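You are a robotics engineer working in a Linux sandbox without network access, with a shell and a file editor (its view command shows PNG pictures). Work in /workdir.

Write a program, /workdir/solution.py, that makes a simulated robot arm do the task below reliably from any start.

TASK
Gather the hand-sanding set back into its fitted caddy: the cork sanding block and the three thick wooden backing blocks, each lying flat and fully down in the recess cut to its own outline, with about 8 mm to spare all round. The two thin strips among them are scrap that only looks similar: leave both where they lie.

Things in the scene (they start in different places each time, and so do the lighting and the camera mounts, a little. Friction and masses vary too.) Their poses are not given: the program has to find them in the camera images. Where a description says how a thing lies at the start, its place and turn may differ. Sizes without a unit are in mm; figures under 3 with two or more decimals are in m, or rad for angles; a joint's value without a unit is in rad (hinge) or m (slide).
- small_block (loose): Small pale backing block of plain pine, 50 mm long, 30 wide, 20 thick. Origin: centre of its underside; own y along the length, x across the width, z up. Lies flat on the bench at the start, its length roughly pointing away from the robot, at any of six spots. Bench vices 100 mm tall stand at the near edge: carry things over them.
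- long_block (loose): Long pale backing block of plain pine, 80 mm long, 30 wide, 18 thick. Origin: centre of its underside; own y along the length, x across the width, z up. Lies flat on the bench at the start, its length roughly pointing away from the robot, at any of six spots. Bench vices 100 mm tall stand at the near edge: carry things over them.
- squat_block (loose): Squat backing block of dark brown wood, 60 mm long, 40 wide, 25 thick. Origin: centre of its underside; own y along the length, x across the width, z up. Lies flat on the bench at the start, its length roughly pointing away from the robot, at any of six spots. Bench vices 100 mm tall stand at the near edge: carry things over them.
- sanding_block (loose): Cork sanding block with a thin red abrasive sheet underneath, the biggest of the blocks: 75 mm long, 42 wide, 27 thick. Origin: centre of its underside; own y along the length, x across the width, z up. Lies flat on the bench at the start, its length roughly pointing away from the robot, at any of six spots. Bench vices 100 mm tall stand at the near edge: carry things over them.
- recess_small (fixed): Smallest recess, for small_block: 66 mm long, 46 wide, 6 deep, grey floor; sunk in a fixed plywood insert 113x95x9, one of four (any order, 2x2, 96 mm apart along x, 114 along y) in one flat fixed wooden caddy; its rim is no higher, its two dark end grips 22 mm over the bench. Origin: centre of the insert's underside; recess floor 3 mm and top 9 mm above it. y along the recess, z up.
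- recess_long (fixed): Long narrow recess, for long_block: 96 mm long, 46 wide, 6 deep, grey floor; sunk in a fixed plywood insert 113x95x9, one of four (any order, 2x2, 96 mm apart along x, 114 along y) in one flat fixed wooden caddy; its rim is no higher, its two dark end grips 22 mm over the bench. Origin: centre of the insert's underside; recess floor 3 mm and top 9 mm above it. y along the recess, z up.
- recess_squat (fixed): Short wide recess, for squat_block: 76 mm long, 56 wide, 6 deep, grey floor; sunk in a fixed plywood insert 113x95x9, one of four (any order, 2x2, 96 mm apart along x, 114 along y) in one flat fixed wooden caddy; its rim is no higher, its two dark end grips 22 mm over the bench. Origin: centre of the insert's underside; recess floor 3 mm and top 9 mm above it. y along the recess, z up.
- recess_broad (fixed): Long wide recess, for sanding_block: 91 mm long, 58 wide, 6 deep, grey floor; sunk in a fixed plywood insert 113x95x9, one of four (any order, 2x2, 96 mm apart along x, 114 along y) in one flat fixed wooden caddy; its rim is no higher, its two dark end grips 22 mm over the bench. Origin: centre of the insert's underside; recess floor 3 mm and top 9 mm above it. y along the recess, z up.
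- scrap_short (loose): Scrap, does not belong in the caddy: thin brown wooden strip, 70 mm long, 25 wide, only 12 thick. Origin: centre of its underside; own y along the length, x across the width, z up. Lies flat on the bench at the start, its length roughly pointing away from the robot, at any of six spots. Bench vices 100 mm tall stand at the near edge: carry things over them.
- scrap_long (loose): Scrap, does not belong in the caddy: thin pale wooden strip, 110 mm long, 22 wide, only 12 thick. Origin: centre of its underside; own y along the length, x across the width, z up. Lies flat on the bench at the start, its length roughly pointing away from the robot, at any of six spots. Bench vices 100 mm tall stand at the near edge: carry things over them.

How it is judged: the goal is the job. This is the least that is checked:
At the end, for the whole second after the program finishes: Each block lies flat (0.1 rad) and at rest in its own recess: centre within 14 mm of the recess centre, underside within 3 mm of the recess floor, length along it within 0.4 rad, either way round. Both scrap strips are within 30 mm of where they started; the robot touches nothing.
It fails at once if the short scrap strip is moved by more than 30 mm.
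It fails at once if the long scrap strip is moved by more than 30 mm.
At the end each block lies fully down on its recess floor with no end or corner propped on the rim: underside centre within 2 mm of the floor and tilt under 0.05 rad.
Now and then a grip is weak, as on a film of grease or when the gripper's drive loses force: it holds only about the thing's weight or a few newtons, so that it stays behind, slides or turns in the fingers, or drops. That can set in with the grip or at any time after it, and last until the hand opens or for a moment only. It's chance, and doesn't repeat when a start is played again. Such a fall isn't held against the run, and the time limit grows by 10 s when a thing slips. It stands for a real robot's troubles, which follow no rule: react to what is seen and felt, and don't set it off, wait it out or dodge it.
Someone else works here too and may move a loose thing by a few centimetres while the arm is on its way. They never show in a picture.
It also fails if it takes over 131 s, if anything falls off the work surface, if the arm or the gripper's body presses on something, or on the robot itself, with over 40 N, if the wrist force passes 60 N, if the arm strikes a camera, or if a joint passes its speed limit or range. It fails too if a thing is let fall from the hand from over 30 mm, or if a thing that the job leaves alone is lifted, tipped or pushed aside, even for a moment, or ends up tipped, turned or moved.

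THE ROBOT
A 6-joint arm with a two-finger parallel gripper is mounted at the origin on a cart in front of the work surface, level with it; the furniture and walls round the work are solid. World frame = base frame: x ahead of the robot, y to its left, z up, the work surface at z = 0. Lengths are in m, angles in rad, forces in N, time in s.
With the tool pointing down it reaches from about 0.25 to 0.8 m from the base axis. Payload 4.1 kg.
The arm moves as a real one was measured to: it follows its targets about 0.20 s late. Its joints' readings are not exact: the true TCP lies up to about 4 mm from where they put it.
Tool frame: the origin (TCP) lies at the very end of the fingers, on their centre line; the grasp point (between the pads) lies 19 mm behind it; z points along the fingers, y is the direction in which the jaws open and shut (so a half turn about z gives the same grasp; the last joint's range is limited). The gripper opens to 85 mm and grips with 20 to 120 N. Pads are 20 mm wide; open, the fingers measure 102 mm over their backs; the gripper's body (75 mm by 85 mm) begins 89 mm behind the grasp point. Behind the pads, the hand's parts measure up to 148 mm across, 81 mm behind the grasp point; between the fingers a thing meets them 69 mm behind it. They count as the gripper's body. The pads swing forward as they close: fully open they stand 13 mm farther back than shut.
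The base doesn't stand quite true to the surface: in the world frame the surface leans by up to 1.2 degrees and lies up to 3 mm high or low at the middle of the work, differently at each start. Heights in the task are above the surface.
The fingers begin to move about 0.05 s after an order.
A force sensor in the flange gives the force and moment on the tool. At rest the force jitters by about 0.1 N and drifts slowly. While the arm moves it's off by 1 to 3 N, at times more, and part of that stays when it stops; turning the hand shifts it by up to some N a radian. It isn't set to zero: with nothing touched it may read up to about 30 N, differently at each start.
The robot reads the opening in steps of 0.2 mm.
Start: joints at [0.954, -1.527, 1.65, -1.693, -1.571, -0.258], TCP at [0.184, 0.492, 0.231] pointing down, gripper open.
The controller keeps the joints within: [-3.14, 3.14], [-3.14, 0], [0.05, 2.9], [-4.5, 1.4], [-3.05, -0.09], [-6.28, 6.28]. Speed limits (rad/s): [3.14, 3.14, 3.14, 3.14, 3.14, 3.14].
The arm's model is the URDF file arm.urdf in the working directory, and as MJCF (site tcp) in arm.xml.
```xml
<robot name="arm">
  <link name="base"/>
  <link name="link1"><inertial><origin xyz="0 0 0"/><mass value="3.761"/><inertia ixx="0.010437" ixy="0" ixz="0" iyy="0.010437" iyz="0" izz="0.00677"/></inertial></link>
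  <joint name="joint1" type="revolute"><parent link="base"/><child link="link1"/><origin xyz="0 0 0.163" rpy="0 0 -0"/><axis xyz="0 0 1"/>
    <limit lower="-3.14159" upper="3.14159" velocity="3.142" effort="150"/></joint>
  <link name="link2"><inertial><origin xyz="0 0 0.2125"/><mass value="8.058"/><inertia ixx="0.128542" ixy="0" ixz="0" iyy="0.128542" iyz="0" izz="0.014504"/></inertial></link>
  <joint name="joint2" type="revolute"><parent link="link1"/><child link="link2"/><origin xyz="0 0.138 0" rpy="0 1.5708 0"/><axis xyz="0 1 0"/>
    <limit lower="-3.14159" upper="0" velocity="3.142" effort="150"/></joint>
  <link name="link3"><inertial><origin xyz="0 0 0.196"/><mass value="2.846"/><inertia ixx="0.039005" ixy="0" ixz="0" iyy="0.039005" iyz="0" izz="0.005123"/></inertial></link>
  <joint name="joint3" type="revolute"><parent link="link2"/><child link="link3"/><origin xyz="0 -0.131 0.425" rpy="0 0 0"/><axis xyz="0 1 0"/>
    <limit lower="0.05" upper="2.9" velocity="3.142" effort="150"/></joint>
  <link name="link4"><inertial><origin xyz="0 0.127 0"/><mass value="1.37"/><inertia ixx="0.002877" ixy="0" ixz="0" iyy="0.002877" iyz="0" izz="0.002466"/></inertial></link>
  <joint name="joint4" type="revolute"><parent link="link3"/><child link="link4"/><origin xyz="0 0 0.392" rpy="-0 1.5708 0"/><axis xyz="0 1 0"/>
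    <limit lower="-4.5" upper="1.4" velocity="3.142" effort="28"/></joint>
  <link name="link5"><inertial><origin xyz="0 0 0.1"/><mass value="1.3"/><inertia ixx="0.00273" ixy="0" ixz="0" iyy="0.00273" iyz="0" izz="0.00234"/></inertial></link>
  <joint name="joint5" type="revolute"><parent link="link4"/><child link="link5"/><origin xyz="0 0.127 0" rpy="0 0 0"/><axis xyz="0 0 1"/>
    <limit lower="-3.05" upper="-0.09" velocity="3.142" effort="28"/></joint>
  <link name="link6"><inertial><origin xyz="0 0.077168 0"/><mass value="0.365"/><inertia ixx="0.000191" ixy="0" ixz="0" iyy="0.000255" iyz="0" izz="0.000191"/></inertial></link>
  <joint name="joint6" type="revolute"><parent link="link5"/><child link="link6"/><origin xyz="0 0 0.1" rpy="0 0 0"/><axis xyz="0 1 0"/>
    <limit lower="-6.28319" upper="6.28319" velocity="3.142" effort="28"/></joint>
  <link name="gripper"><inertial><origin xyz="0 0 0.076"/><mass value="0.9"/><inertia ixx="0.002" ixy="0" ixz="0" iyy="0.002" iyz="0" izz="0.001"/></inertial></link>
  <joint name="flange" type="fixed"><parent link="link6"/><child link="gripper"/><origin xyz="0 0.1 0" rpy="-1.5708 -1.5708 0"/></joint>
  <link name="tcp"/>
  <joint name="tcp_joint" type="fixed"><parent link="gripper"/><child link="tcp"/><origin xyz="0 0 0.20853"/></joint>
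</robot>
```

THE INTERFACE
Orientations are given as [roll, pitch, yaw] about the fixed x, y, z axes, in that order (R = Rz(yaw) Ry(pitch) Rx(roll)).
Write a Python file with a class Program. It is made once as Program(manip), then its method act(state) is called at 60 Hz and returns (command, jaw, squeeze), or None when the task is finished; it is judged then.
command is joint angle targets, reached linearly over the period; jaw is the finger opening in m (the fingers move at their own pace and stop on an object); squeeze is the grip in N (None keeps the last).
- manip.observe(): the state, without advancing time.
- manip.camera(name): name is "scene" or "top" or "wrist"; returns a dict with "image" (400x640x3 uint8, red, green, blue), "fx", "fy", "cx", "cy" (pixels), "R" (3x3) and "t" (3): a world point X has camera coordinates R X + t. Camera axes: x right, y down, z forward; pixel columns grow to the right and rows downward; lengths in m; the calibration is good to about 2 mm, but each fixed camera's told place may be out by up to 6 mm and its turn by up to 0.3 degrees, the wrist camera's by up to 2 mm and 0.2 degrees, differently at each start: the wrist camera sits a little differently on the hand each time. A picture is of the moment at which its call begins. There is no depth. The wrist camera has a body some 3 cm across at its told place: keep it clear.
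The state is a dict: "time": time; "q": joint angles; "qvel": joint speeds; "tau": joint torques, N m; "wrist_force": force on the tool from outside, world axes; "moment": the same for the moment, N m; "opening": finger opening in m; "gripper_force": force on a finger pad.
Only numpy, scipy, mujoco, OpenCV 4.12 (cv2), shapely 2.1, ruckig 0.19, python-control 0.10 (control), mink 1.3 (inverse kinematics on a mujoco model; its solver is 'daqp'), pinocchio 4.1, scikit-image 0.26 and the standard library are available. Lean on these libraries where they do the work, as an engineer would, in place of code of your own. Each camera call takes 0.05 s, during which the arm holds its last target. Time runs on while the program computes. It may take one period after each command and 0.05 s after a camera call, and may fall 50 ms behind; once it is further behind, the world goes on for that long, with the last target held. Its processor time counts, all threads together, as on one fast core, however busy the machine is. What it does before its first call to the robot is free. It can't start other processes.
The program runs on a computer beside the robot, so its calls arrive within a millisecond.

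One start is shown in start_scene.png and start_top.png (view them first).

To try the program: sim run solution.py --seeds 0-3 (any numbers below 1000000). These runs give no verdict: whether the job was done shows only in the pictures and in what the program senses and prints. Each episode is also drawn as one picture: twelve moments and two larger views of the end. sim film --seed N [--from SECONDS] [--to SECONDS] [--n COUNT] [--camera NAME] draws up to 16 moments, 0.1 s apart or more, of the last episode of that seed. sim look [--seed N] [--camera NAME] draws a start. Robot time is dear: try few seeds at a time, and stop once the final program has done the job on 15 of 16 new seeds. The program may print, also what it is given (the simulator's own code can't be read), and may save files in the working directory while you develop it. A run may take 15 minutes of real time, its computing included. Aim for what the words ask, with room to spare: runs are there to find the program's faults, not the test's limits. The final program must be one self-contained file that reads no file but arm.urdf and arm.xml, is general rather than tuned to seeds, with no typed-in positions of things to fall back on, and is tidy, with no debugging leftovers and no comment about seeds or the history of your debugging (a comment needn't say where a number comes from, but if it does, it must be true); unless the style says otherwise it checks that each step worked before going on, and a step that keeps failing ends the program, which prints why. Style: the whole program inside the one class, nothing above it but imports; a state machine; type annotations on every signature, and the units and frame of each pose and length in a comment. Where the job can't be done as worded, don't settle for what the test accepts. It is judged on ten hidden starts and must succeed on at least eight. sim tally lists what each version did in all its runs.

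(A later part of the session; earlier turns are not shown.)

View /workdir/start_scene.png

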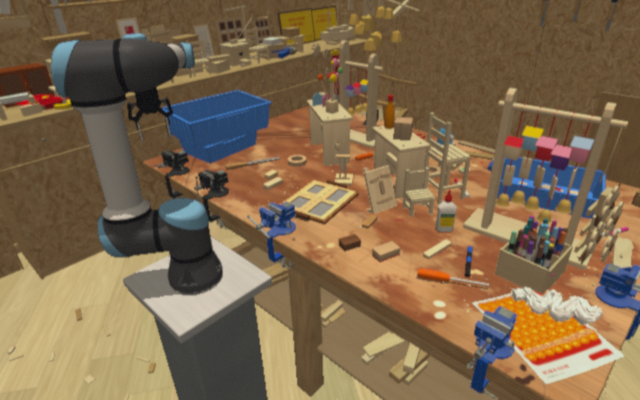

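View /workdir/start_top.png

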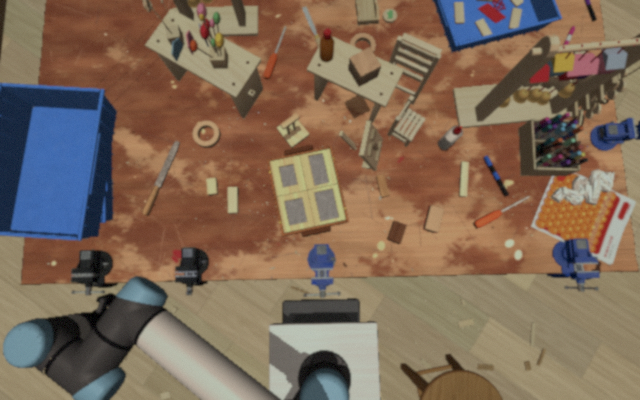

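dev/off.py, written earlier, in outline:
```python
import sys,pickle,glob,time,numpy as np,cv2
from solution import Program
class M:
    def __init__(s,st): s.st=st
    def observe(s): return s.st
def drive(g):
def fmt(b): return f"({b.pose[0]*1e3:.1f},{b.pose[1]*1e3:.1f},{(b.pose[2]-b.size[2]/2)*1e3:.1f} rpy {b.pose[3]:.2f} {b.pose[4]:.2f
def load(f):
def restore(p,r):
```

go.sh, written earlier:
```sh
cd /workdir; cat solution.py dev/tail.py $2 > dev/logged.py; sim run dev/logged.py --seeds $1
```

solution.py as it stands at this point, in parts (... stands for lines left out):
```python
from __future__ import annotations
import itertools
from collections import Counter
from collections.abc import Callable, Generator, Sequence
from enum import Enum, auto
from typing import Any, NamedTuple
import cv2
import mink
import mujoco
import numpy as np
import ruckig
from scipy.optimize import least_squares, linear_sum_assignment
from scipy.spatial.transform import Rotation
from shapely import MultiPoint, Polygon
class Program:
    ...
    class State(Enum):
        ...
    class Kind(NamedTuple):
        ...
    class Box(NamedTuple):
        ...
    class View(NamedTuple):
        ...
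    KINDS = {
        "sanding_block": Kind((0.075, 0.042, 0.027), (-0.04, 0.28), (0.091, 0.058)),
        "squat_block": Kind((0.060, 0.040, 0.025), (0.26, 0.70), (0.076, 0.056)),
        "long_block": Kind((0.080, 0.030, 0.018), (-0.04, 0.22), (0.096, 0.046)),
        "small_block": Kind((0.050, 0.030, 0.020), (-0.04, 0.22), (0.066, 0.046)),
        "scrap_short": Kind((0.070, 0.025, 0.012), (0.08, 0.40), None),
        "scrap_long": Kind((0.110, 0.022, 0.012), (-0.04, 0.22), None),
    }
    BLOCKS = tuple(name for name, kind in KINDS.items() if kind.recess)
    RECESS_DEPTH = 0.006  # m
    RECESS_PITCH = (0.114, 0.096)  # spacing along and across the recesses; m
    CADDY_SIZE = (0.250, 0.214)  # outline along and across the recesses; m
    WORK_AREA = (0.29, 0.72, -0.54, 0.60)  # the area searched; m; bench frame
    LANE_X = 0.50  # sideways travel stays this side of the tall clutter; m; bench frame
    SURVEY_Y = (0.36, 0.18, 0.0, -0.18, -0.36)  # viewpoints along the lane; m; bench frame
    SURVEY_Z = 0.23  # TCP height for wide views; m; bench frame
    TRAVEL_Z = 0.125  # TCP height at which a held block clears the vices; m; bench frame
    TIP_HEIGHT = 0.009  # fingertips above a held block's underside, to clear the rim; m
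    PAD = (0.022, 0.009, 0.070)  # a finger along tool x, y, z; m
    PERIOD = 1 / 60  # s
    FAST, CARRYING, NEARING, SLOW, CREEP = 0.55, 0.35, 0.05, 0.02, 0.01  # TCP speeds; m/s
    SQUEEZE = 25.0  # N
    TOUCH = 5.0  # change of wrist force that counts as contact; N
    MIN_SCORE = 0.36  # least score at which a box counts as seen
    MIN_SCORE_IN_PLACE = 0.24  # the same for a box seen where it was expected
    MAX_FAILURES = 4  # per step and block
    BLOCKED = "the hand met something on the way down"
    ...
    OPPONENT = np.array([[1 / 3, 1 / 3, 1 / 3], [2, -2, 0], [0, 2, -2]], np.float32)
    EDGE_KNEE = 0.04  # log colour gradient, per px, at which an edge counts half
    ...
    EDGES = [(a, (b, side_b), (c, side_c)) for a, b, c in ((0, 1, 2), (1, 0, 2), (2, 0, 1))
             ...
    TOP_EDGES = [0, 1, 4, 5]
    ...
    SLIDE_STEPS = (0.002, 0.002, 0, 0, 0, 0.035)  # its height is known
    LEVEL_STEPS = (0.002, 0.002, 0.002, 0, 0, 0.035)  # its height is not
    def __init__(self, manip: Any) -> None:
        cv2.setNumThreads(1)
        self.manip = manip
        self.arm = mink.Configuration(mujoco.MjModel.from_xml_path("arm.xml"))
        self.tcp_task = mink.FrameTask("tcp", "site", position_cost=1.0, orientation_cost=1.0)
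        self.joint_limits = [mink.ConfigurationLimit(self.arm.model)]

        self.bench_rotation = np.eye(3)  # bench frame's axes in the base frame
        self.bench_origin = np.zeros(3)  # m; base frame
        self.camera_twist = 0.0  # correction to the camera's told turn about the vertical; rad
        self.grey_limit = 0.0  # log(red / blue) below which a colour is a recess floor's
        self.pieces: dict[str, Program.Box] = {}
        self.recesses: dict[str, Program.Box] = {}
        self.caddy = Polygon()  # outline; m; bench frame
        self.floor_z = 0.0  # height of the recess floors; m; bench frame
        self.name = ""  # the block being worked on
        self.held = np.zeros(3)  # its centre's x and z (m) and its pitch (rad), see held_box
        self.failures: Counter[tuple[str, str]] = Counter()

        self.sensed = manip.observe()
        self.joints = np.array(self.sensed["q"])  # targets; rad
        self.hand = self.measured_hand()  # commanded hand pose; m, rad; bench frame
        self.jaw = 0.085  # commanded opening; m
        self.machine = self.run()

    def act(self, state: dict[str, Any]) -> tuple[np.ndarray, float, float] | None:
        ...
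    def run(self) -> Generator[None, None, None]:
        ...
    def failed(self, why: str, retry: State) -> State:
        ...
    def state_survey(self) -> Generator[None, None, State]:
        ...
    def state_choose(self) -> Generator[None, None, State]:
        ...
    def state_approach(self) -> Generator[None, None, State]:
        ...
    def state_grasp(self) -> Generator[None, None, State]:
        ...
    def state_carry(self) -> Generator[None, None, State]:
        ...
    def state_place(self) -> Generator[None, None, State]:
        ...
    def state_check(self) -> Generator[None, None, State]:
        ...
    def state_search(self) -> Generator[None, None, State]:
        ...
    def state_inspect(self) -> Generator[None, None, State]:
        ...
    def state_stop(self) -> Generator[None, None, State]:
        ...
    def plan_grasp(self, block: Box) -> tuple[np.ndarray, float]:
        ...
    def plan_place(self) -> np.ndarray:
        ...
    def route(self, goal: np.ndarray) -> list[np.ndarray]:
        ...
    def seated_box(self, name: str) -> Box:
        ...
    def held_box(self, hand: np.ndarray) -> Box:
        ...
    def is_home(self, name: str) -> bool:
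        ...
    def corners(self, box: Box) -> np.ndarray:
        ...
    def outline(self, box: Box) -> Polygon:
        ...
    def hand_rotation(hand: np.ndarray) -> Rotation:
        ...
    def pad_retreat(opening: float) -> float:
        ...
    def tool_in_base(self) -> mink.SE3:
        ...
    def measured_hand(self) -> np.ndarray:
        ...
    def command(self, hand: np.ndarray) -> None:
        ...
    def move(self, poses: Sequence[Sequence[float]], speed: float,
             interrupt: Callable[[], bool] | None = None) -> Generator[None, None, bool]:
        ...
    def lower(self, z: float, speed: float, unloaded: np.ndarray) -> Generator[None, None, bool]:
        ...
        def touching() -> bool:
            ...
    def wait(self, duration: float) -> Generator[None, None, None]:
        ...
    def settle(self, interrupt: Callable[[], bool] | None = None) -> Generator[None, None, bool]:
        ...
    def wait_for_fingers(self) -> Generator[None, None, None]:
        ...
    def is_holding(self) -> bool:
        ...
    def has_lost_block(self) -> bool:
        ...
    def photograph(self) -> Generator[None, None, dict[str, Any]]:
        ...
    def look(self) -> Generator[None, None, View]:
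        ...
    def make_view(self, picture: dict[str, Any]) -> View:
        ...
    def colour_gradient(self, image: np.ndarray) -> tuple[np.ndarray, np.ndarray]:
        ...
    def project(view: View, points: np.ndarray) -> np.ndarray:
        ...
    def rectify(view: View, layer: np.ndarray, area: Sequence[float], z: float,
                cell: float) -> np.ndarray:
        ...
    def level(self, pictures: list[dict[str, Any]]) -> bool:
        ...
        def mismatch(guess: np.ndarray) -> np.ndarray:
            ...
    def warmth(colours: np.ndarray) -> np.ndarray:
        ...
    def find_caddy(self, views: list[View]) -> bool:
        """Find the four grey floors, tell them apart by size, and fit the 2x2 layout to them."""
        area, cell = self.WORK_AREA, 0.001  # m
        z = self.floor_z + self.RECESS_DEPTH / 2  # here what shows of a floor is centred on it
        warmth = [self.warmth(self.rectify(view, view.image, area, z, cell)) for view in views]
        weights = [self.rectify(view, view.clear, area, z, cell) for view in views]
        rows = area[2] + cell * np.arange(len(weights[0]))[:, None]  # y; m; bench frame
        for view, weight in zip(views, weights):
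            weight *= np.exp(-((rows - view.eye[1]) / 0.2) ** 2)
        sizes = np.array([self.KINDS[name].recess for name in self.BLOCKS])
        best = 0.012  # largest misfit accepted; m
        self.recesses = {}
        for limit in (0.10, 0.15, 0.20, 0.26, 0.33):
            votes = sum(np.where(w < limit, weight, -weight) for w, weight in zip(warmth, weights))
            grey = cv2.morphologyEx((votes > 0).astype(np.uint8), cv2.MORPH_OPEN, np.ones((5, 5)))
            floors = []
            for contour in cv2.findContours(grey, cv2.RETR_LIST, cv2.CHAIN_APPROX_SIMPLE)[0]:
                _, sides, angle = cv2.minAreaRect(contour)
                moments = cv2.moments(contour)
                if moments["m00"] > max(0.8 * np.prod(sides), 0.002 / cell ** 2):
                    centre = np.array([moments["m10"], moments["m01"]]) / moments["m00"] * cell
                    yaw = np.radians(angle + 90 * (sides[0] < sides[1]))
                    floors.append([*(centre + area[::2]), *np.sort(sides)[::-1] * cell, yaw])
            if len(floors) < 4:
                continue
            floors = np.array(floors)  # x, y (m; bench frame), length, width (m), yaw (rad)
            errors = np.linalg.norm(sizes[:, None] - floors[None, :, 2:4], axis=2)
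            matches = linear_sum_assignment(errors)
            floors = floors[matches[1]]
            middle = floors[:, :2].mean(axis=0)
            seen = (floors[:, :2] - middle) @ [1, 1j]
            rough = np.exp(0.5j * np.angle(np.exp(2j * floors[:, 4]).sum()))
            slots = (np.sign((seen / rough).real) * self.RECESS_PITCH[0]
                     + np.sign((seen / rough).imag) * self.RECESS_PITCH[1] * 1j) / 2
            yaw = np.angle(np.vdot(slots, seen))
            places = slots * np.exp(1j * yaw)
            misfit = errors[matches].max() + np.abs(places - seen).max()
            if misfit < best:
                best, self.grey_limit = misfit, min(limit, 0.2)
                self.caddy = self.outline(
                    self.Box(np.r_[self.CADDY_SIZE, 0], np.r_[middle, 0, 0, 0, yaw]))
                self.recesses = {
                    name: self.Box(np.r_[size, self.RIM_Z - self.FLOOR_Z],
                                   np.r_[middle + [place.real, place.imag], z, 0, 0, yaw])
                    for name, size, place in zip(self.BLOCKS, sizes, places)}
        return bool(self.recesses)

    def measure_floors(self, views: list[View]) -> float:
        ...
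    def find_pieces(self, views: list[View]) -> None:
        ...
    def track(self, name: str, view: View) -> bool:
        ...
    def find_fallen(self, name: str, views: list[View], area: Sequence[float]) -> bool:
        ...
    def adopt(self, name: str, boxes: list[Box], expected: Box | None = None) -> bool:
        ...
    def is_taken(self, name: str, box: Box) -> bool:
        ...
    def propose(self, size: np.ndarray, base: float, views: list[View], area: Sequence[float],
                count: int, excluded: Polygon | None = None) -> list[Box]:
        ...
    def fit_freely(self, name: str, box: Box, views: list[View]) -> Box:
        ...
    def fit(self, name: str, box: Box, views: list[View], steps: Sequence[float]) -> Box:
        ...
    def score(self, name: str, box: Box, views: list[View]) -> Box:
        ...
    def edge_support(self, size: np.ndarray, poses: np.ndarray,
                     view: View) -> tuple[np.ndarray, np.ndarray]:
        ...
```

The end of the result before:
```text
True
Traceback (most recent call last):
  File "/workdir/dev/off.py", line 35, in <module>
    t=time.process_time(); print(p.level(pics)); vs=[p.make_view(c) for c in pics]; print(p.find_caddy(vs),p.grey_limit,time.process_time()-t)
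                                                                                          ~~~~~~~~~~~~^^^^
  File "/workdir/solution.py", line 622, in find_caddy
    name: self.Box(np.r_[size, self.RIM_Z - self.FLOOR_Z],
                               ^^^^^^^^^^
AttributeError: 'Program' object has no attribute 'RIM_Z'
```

```bash
cd /workdir; sed -i 's/self.RIM_Z - self.FLOOR_Z/self.RECESS_DEPTH/; s/self.floor_z = 0.0  # height of the recess floors; m; bench frame/self.floor_z = 0.003  # recess floors, at their lowest until measured; m; bench frame/' solution.py; python dev/off.py | cut -c1-150; bash dev/go.sh 1,4,5,6 || true
```

```text
True
True 0.2 0.41201467999999997
floor 0.009000000000000001 0.8107531000000001
3.696779138 {'small_block': '(602.5,-247.8,0.0 rpy 0.00 0.00 0.22 s0.75)', 'scrap_long': '(613.1,336.0,0.0 rpy 0.00 0.00 0.05 s0.75)', 'long_block': '
True
True 0.2 0.42079996200000025
floor 0.009500000000000001 0.7377225200000002
3.641350995 {'long_block': '(364.0,284.9,0.0 rpy 0.00 0.00 0.27 s0.72)', 'scrap_long': '(547.0,-205.2,0.0 rpy 0.00 0.00 -0.27 s0.72)', 'scrap_short': 
True
True 0.2 0.3989232680000008
floor 0.009500000000000001 0.7970907660000002
3.7626994620000005 {'small_block': '(433.0,466.0,0.0 rpy 0.00 0.00 0.25 s0.78)', 'sanding_block': '(506.8,386.5,0.0 rpy 0.00 0.00 0.21 s0.73)', 'squat
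True
True 0.2 0.40210190300000015
floor 0.0085 0.7853414050000005
3.650260401999999 {'long_block': '(484.0,390.2,0.0 rpy 0.00 0.00 -0.15 s0.83)', 'sanding_block': '(590.8,-258.8,0.0 rpy 0.00 0.00 0.35 s0.74)', 'scrap
103 0.00032587115533978925
seed 1: ran (64.95 s, 2.03 s of it while the program computed)
  peaks (forces smoothed over 0.04 s; joint_speed as a share of its limit): {'wrist_N': 10.95, 'joint_speed': 0.75}
  printed:
    6.5 SURVEY tag 794 grey 0.2 floor 9.0 small_b(602.4,-247.6,0.0 rpy 0.00 0.00 0.22 s0.75) scrap_l(613.1,336.0,0.0 rpy 0.00 0.00 0.05 s0.75) long_bl(555.5,398.0,0.0 rpy 0.00 0.00 0.47 s0.73) squat_b(450.4,-250.3,0.0 rpy 0.00 0.00 0.57 s0.64) sanding(433.4,-416.9,0.0 rpy 0.00 0.00 -0.38 s0.62) scrap_s(432.5,-158.9,0.0 rpy 0.00 0.00 0.27 s0.55)
    10.8 APPROACH sanding_block (432.2,-418.8,0.0 rpy 0.00 0.00 -0.39 s0.51) [0.075 0.042 0.027]
    20.1 PLACE under 8.4
    21.0 CHECK sandi off(-0.3,-2.0) z-0.0 yaw-0.011 rp0.00,0.00 s0.70
    24.3 APPROACH long_block (557.7,399.2,0.0 rpy 0.00 0.00 0.47 s0.75) [0.08  0.03  0.018]
    32.6 PLACE under 9.3
    33.6 CHECK long_ off(0.3,-1.7) z0.0 yaw-0.011 rp0.00,0.00 s0.73
    37.2 APPROACH small_block (603.6,-247.9,0.0 rpy 0.00 0.00 0.23 s0.71) [0.05 0.03 0.02]
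    46.1 PLACE under 9.0
    47.2 CHECK small off(0.1,-2.1) z0.0 yaw0.011 rp0.00,0.00 s0.60
    50.6 APPROACH squat_block (451.0,-249.9,0.0 rpy 0.00 0.00 0.57 s0.72) [0.06  0.04  0.025]
    59.7 PLACE under 9.4
    60.7 CHECK squat off(0.3,-1.9) z0.0 yaw-0.010 rp0.00,0.00 s0.51
    All four blocks lie in their recesses.
    63.5 INSPECT sandi off(-1.6,-1.7) z1.1 yaw-0.017 rp0.00,0.00 s0.63 | squat off(-1.5,-1.0) z-2.5 yaw-0.030 rp0.00,0.00 s0.71 | long_ off(-1.0,-1.8) z-1.8 yaw-0.016 rp0.00,0.00 s0.70 | small off(-0.6,-1.9) z-2.6 yaw0.007 rp0.00,0.00 s0.69
seed 4: ran (61.18 s, 1.93 s of it while the program computed)
  peaks (forces smoothed over 0.04 s; joint_speed as a share of its limit): {'wrist_N': 13.94, 'joint_speed': 0.75}
  printed:
    6.5 SURVEY tag 8277 grey 0.15 floor 9.0 squat_b(453.6,-118.0,0.0 rpy 0.00 0.00 0.22 s0.74) small_b(442.0,351.6,0.0 rpy 0.00 0.00 0.37 s0.71) sanding(487.8,-325.4,0.0 rpy 0.00 0.00 -0.26 s0.69) scrap_l(438.0,-183.1,0.0 rpy 0.00 0.00 0.11 s0.51) long_bl(366.0,-438.2,0.0 rpy 0.00 0.00 -0.50 s0.50) scrap_s(576.0,358.7,0.0 rpy 0.00 0.00 0.26 s0.49)
    10.8 APPROACH sanding_block (487.2,-326.7,0.0 rpy 0.00 0.00 -0.25 s0.66) [0.075 0.042 0.027]
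    19.4 PLACE under 8.7
    20.4 CHECK sandi off(-0.4,-0.6) z-0.0 yaw-0.000 rp0.00,0.00 s0.62
    23.2 APPROACH squat_block (454.9,-117.9,0.0 rpy 0.00 0.00 0.23 s0.67) [0.06  0.04  0.025]
    30.7 PLACE under 9.5
    31.7 CHECK squat off(0.1,-0.5) z0.0 yaw-0.009 rp0.00,0.00 s0.66
    34.7 APPROACH small_block (443.0,352.4,0.0 rpy 0.00 0.00 0.38 s0.75) [0.05 0.03 0.02]
    42.6 PLACE under 10.0
    43.6 CHECK small off(0.1,-0.6) z0.0 yaw-0.006 rp0.00,0.00 s0.71
    47.4 APPROACH long_block (365.8,-439.4,0.0 rpy 0.00 0.00 -0.51 s0.73) [0.08  0.03  0.018]
    55.9 PLACE under 8.8
    56.9 CHECK long_ off(-0.6,-0.8) z0.0 yaw-0.006 rp0.00,0.00 s0.71
    All four blocks lie in their recesses.
    59.7 INSPECT sandi off(0.8,0.1) z0.6 yaw0.002 rp0.00,0.00 s0.69 | squat off(-0.0,-1.2) z-3.3 yaw-0.003 rp0.00,0.00 s0.80 | long_ off(-0.7,-0.4) z0.7 yaw0.005 rp0.00,0.00 s0.60 | small off(-0.4,-0.2) z-1.7 yaw-0.012 rp0.00,0.00 s0.53
seed 5: ran (62.74 s, 2.08 s of it while the program computed)
  peaks (forces smoothed over 0.04 s; joint_speed as a share of its limit): {'wrist_N': 15.08, 'joint_speed': 0.75}
  printed:
    6.5 SURVEY tag 1226 grey 0.2 floor 8.5 scrap_s(445.8,330.9,0.0 rpy 0.00 0.00 -0.12 s0.75) sanding(510.1,-239.7,0.0 rpy 0.00 0.00 0.04 s0.74) squat_b(589.2,351.0,0.0 rpy 0.00 0.00 0.30 s0.69) long_bl(481.4,-319.8,0.0 rpy 0.00 0.00 -0.35 s0.68) scrap_l(581.6,-356.6,0.0 rpy 0.00 0.00 0.31 s0.68) small_b(481.3,-153.1,0.0 rpy 0.00 0.00 -0.02 s0.50)
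    11.0 APPROACH long_block (481.2,-320.4,0.0 rpy 0.00 0.00 -0.35 s0.77) [0.08  0.03  0.018]
    19.5 PLACE under 8.5
    20.6 CHECK long_ off(0.5,0.4) z0.0 yaw-0.003 rp0.00,0.00 s0.69
    24.0 APPROACH squat_block (590.5,351.0,0.0 rpy 0.00 0.00 0.31 s0.64) [0.06  0.04  0.025]
    32.5 PLACE under 9.7
    33.5 CHECK squat off(0.0,0.0) z0.0 yaw-0.011 rp0.00,0.00 s0.81
    36.7 APPROACH small_block (481.2,-153.9,0.0 rpy 0.00 0.00 -0.01 s0.52) [0.05 0.03 0.02]
    44.5 PLACE under 8.7
    45.5 CHECK small off(1.5,0.3) z0.0 yaw-0.006 rp0.00,0.00 s0.72
    48.8 APPROACH sanding_block (510.4,-240.1,0.0 rpy 0.00 0.00 0.06 s0.69) [0.075 0.042 0.027]
    57.4 PLACE under 8.3
    58.3 CHECK sandi off(-0.2,-0.0) z-0.0 yaw-0.004 rp0.00,0.00 s0.61
    All four blocks lie in their recesses.
    61.2 INSPECT sandi off(0.1,0.0) z-3.2 yaw-0.013 rp0.00,0.00 s0.69 | squat off(-0.8,-0.1) z-2.0 yaw-0.003 rp0.00,0.00 s0.79 | long_ off(-0.4,0.6) z1.0 yaw-0.011 rp0.00,0.00 s0.65 | small off(-0.1,0.1) z-0.9 yaw0.005 rp0.00,0.00 s0.61
seed 6: ran (65.03 s, 2.19 s of it while the program computed)
  peaks (forces smoothed over 0.04 s; joint_speed as a share of its limit): {'wrist_N': 15.73, 'joint_speed': 0.75}
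  printed:
    6.5 SURVEY tag 3126 grey 0.2 floor 9.0 scrap_s(443.5,396.0,0.0 rpy 0.00 0.00 0.38 s0.73) sanding(441.6,-426.3,0.0 rpy 0.00 0.00 0.10 s0.66) squat_b(549.6,376.5,0.0 rpy 0.00 0.00 0.07 s0.65) long_bl(572.9,-381.8,0.0 rpy 0.00 0.00 0.14 s0.50) small_b(569.1,-257.5,0.0 rpy 0.00 0.00 -0.10 s0.46) scrap_l(449.7,-223.1,0.0 rpy 0.00 0.00 0.55 s0.45)
    11.1 APPROACH long_block (573.4,-382.6,0.0 rpy 0.00 0.00 0.14 s0.79) [0.08  0.03  0.018]
    20.0 PLACE under 8.5
    21.0 CHECK long_ off(0.4,0.0) z0.0 yaw0.003 rp0.00,0.00 s0.71
    23.9 APPROACH squat_block (550.6,377.2,0.0 rpy 0.00 0.00 0.08 s0.70) [0.06  0.04  0.025]
    32.2 PLACE under 9.1
    33.2 CHECK squat off(0.1,-0.1) z0.0 yaw-0.002 rp0.00,0.00 s0.71
    36.5 APPROACH small_block (569.5,-258.6,0.0 rpy 0.00 0.00 -0.10 s0.78) [0.05 0.03 0.02]
    45.8 PLACE under 4.0
    46.8 CHECK small off(-0.5,-0.5) z0.0 yaw-0.015 rp0.00,0.00 s0.74
    50.7 APPROACH sanding_block (441.4,-426.6,0.0 rpy 0.00 0.00 0.13 s0.54) [0.075 0.042 0.027]
    60.0 PLACE under 8.8
    60.9 CHECK sandi off(-0.4,-0.1) z-0.0 yaw-0.009 rp0.00,0.00 s0.61
    All four blocks lie in their recesses.
    63.5 INSPECT sandi off(-1.3,-0.9) z0.8 yaw-0.002 rp0.00,0.00 s0.72 | squat off(0.3,-0.8) z-1.4 yaw-0.010 rp0.00,0.00 s0.83 | long_ off(-0.5,-0.0) z0.3 yaw0.006 rp0.00,0.00 s0.52 | small off(-0.6,0.2) z-1.4 yaw-0.015 rp0.00,0.00 s0.51
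seed 1 drawn, picture: /workdir/pics/film_11_1.png
seed 4 drawn, picture: /workdir/pics/film_11_4.png
seed 5 drawn, picture: /workdir/pics/film_11_5.png
seed 6 drawn, picture: /workdir/pics/film_11_6.png
4 run
```

```bash
cd /workdir; cat > dev/a3.py <<'E'
from off import *
p,d=load('data/run_3126.pkl')
for k,(c,st,h,j) in enumerate(d['log']):
    if (44.0<st['time']<45.8 or 37.9<st['time']<39) and k%4==0:
        p.sensed=st; print(c,round(st['time'],2),round(h[2]*1e3,1),round(p.measured_hand()[2]*1e3,1),st['wrist_force'].round(1),round(st['opening']*1e3,1),round(st['gripper_force'],1))
for f in sorted(glob.glob('data/run_*')):
    p,d=load(f); restore(p,d['pics'][5]); vs=[p.make_view(r['pic']) for r in d['pics'][:5]]
    print(f)
    for n,b in [*p.pieces.items(),*list(p.recesses.items())[:2]]:
        out=[]
        for v in sorted(vs,key=lambda v:np.linalg.norm(v.eye-b.pose[:3]))[:3]:
            px=p.project(v,b.pose[:3]+[0,0,b.size[2]/2]).astype(int)
            if 3<px[0]<636 and 3<px[1]<396: out.append(np.median(v.image[px[1]-3:px[1]+4,px[0]-3:px[0]+4].reshape(-1,3),0).astype(int).tolist())
        print('  ',n,round(b.score,2),out)
E
python dev/a3.py
```

View /workdir/pics/film_11_6.png

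```text
GRASP 37.91 18.1 22.3 [-8.4  6.   0.6] 51.9 0.0
GRASP 37.98 16.8 21.0 [-8.6  6.   1.5] 51.9 0.0
GRASP 38.04 15.4 19.7 [-8.4  5.8  1.4] 51.9 0.0
GRASP 38.11 14.1 18.3 [-8.1  6.   1.6] 51.9 0.0
GRASP 38.17 12.8 17.0 [-8.9  6.1  1. ] 51.9 0.0
GRASP 38.24 11.4 15.7 [-8.4  6.4  0.9] 51.9 0.0
GRASP 38.31 10.1 14.3 [-8.4  5.9  0.8] 51.9 0.0
GRASP 38.38 8.8 13.0 [-8.5  5.9  1.4] 51.9 0.0
GRASP 38.44 7.5 11.7 [-8.8  6.   2.1] 51.9 0.0
GRASP 38.51 7.4 10.3 [-9.   6.7  1.7] 51.9 0.0
GRASP 38.58 7.4 9.2 [-9.1  6.2  1.3] 51.9 0.0
GRASP 38.64 7.4 8.4 [-8.8  6.2  1.6] 51.9 0.0
GRASP 38.71 7.4 7.9 [-8.2  6.1  1.7] 51.9 0.0
GRASP 38.77 7.4 7.7 [-8.3  5.8  1.5] 46.1 0.0
GRASP 38.84 7.4 7.5 [-8.4  6.   1.4] 36.1 0.0
GRASP 38.91 7.4 7.7 [-7.5  5.6  3.3] 28.0 27.3
GRASP 38.98 7.4 7.7 [-9.   6.1  5.2] 28.0 27.6
PLACE 44.04 24.0 25.8 [-8.2  5.4  1.1] 29.3 8.6
PLACE 44.11 23.3 25.3 [-8.4  6.1  0.8] 29.3 8.6
PLACE 44.17 22.6 24.7 [-8.   5.6  1.2] 29.3 8.6
PLACE 44.24 22.0 24.0 [-8.2  6.1  0.8] 29.3 8.6
PLACE 44.31 21.3 23.4 [-8.6  6.2  0.3] 29.3 8.6
PLACE 44.38 20.6 22.7 [-9.   6.   0.3] 29.3 8.6
PLACE 44.44 20.0 22.1 [-8.5  6.3  0.8] 29.3 8.6
PLACE 44.51 19.3 21.4 [-8.8  6.1  0.6] 29.3 8.6
PLACE 44.58 18.6 20.8 [-8.5  6.1  1. ] 29.3 8.6
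PLACE 44.64 18.0 20.1 [-8.2  6.4  1.1] 29.3 8.6
PLACE 44.71 17.3 19.4 [-8.4  5.7  1.3] 29.3 8.6
PLACE 44.77 16.6 18.7 [-8.1  5.8  1.3] 29.3 8.6
PLACE 44.84 16.0 18.1 [-8.6  6.1  1.1] 29.3 8.6
PLACE 44.91 15.3 17.4 [-8.5  5.8  0.7] 29.3 8.6
PLACE 44.98 14.6 16.7 [-8.3  5.5  1.2] 29.3 8.6
PLACE 45.04 14.0 16.1 [-8.2  5.7  1.8] 29.3 8.6
PLACE 45.11 13.3 15.5 [-8.2  5.6  2.4] 29.3 8.8
PLACE 45.17 12.6 14.9 [-8.   6.2  2.5] 29.3 8.9
PLACE 45.24 12.0 14.2 [-7.8  6.1  2.6] 29.3 9.1
PLACE 45.31 11.4 13.5 [-7.8  5.9  2.2] 29.3 9.2
PLACE 45.38 11.4 12.9 [-8.   5.8  2. ] 29.3 9.3
PLACE 45.44 11.4 12.3 [-7.7  6.   1.8] 29.3 9.4
PLACE 45.51 11.4 11.9 [-8.   6.1  2.3] 29.3 9.5
PLACE 45.58 11.4 11.7 [-8.2  5.8  2.6] 29.3 9.6
PLACE 45.64 11.4 11.5 [-7.6  3.5 -0.8] 34.9 17.6
PLACE 45.71 11.4 11.4 [-8.6  4.7  2.1] 34.9 19.0
PLACE 45.77 11.4 11.4 [-8.8  4.3  2.2] 34.9 19.1
data/run_1226.pkl
   scrap_short 0.75 [[247, 209, 127], [247, 209, 127], [246, 204, 123]]
   sanding_block 0.74 [[245, 225, 161], [183, 149, 102], [250, 244, 191]]
   squat_block 0.69 [[170, 106, 65], [177, 111, 68], [169, 104, 65]]
   long_block 0.68 [[251, 253, 235], [246, 250, 224], [251, 253, 234]]
   scrap_long 0.68 [[251, 253, 239], [246, 250, 228], [251, 253, 237]]
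   small_block 0.5 [[246, 250, 222], [251, 253, 232], [221, 190, 134]]
   sanding_block 0.0 [[101, 100, 95], [122, 121, 115], [208, 206, 195]]
   squat_block 0.0 [[222, 218, 208], [122, 121, 115], [227, 226, 215]]
data/run_276205.pkl
   long_block 0.73 [[255, 253, 232], [254, 252, 228], [254, 249, 221]]
   scrap_long 0.7 [[136, 119, 89], [254, 252, 230], [254, 251, 227]]
   scrap_short 0.56 [[94, 70, 44], [231, 182, 112], [230, 182, 112]]
   sanding_block 0.51 [[111, 92, 65], [249, 233, 177], [248, 231, 175]]
   squat_block 0.5 [[61, 41, 28], [161, 104, 66], [149, 95, 61]]
   small_block 0.5 [[140, 120, 86], [254, 251, 218], [146, 122, 86]]
   sanding_block 0.0 [[203, 208, 198], [14, 15, 15], [210, 215, 204]]
   squat_block 0.0 [[195, 201, 190], [202, 208, 197], [194, 199, 189]]
data/run_3126.pkl
   scrap_short 0.73 [[148, 111, 67], [233, 186, 115], [220, 169, 103]]
   sanding_block 0.66 [[182, 154, 110], [241, 227, 170], [238, 221, 165]]
   squat_block 0.65 [[160, 102, 65], [153, 97, 61], [135, 85, 53]]
   long_block 0.5 [[245, 248, 223], [242, 246, 216], [240, 243, 212]]
   small_block 0.46 [[241, 245, 212], [245, 248, 221], [240, 244, 208]]
   scrap_long 0.45 [[212, 190, 147], [245, 248, 218], [240, 244, 220]]
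   sanding_block 0.0 [[202, 197, 201], [184, 180, 184], [220, 217, 221]]
   squat_block 0.0 [[204, 201, 204], [184, 180, 183], [221, 218, 222]]
data/run_794.pkl
   small_block 0.75 [[254, 247, 200], [254, 249, 206], [254, 249, 206]]
   scrap_long 0.75 [[255, 251, 221], [105, 88, 73], [254, 247, 208]]
   long_block 0.73 [[254, 248, 211], [253, 244, 201], [253, 244, 201]]
   squat_block 0.64 [[156, 99, 62], [102, 66, 42], [148, 90, 57]]
   sanding_block 0.62 [[250, 229, 166], [246, 220, 158], [247, 225, 162]]
   scrap_short 0.55 [[227, 169, 101], [231, 176, 106], [235, 182, 110]]
   sanding_block 0.0 [[186, 173, 157], [186, 179, 167], [188, 174, 156]]
   squat_block 0.0 [[182, 172, 157], [183, 177, 166], [149, 134, 118]]
data/run_8277.pkl
   squat_block 0.74 [[158, 102, 65], [142, 91, 58], [153, 99, 63]]
   small_block 0.71 [[233, 208, 154], [250, 252, 232], [247, 250, 226]]
   sanding_block 0.69 [[140, 113, 78], [245, 234, 180], [247, 237, 184]]
   scrap_long 0.51 [[176, 153, 113], [248, 251, 234], [242, 246, 223]]
   long_block 0.5 [[242, 246, 217], [246, 250, 226]]
   scrap_short 0.49 [[231, 180, 111], [243, 201, 125], [238, 192, 118]]
   sanding_block 0.0 [[182, 180, 173], [198, 197, 190], [209, 208, 203]]
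   squat_block 0.0 [[100, 98, 90], [181, 180, 174], [196, 195, 187]]
```

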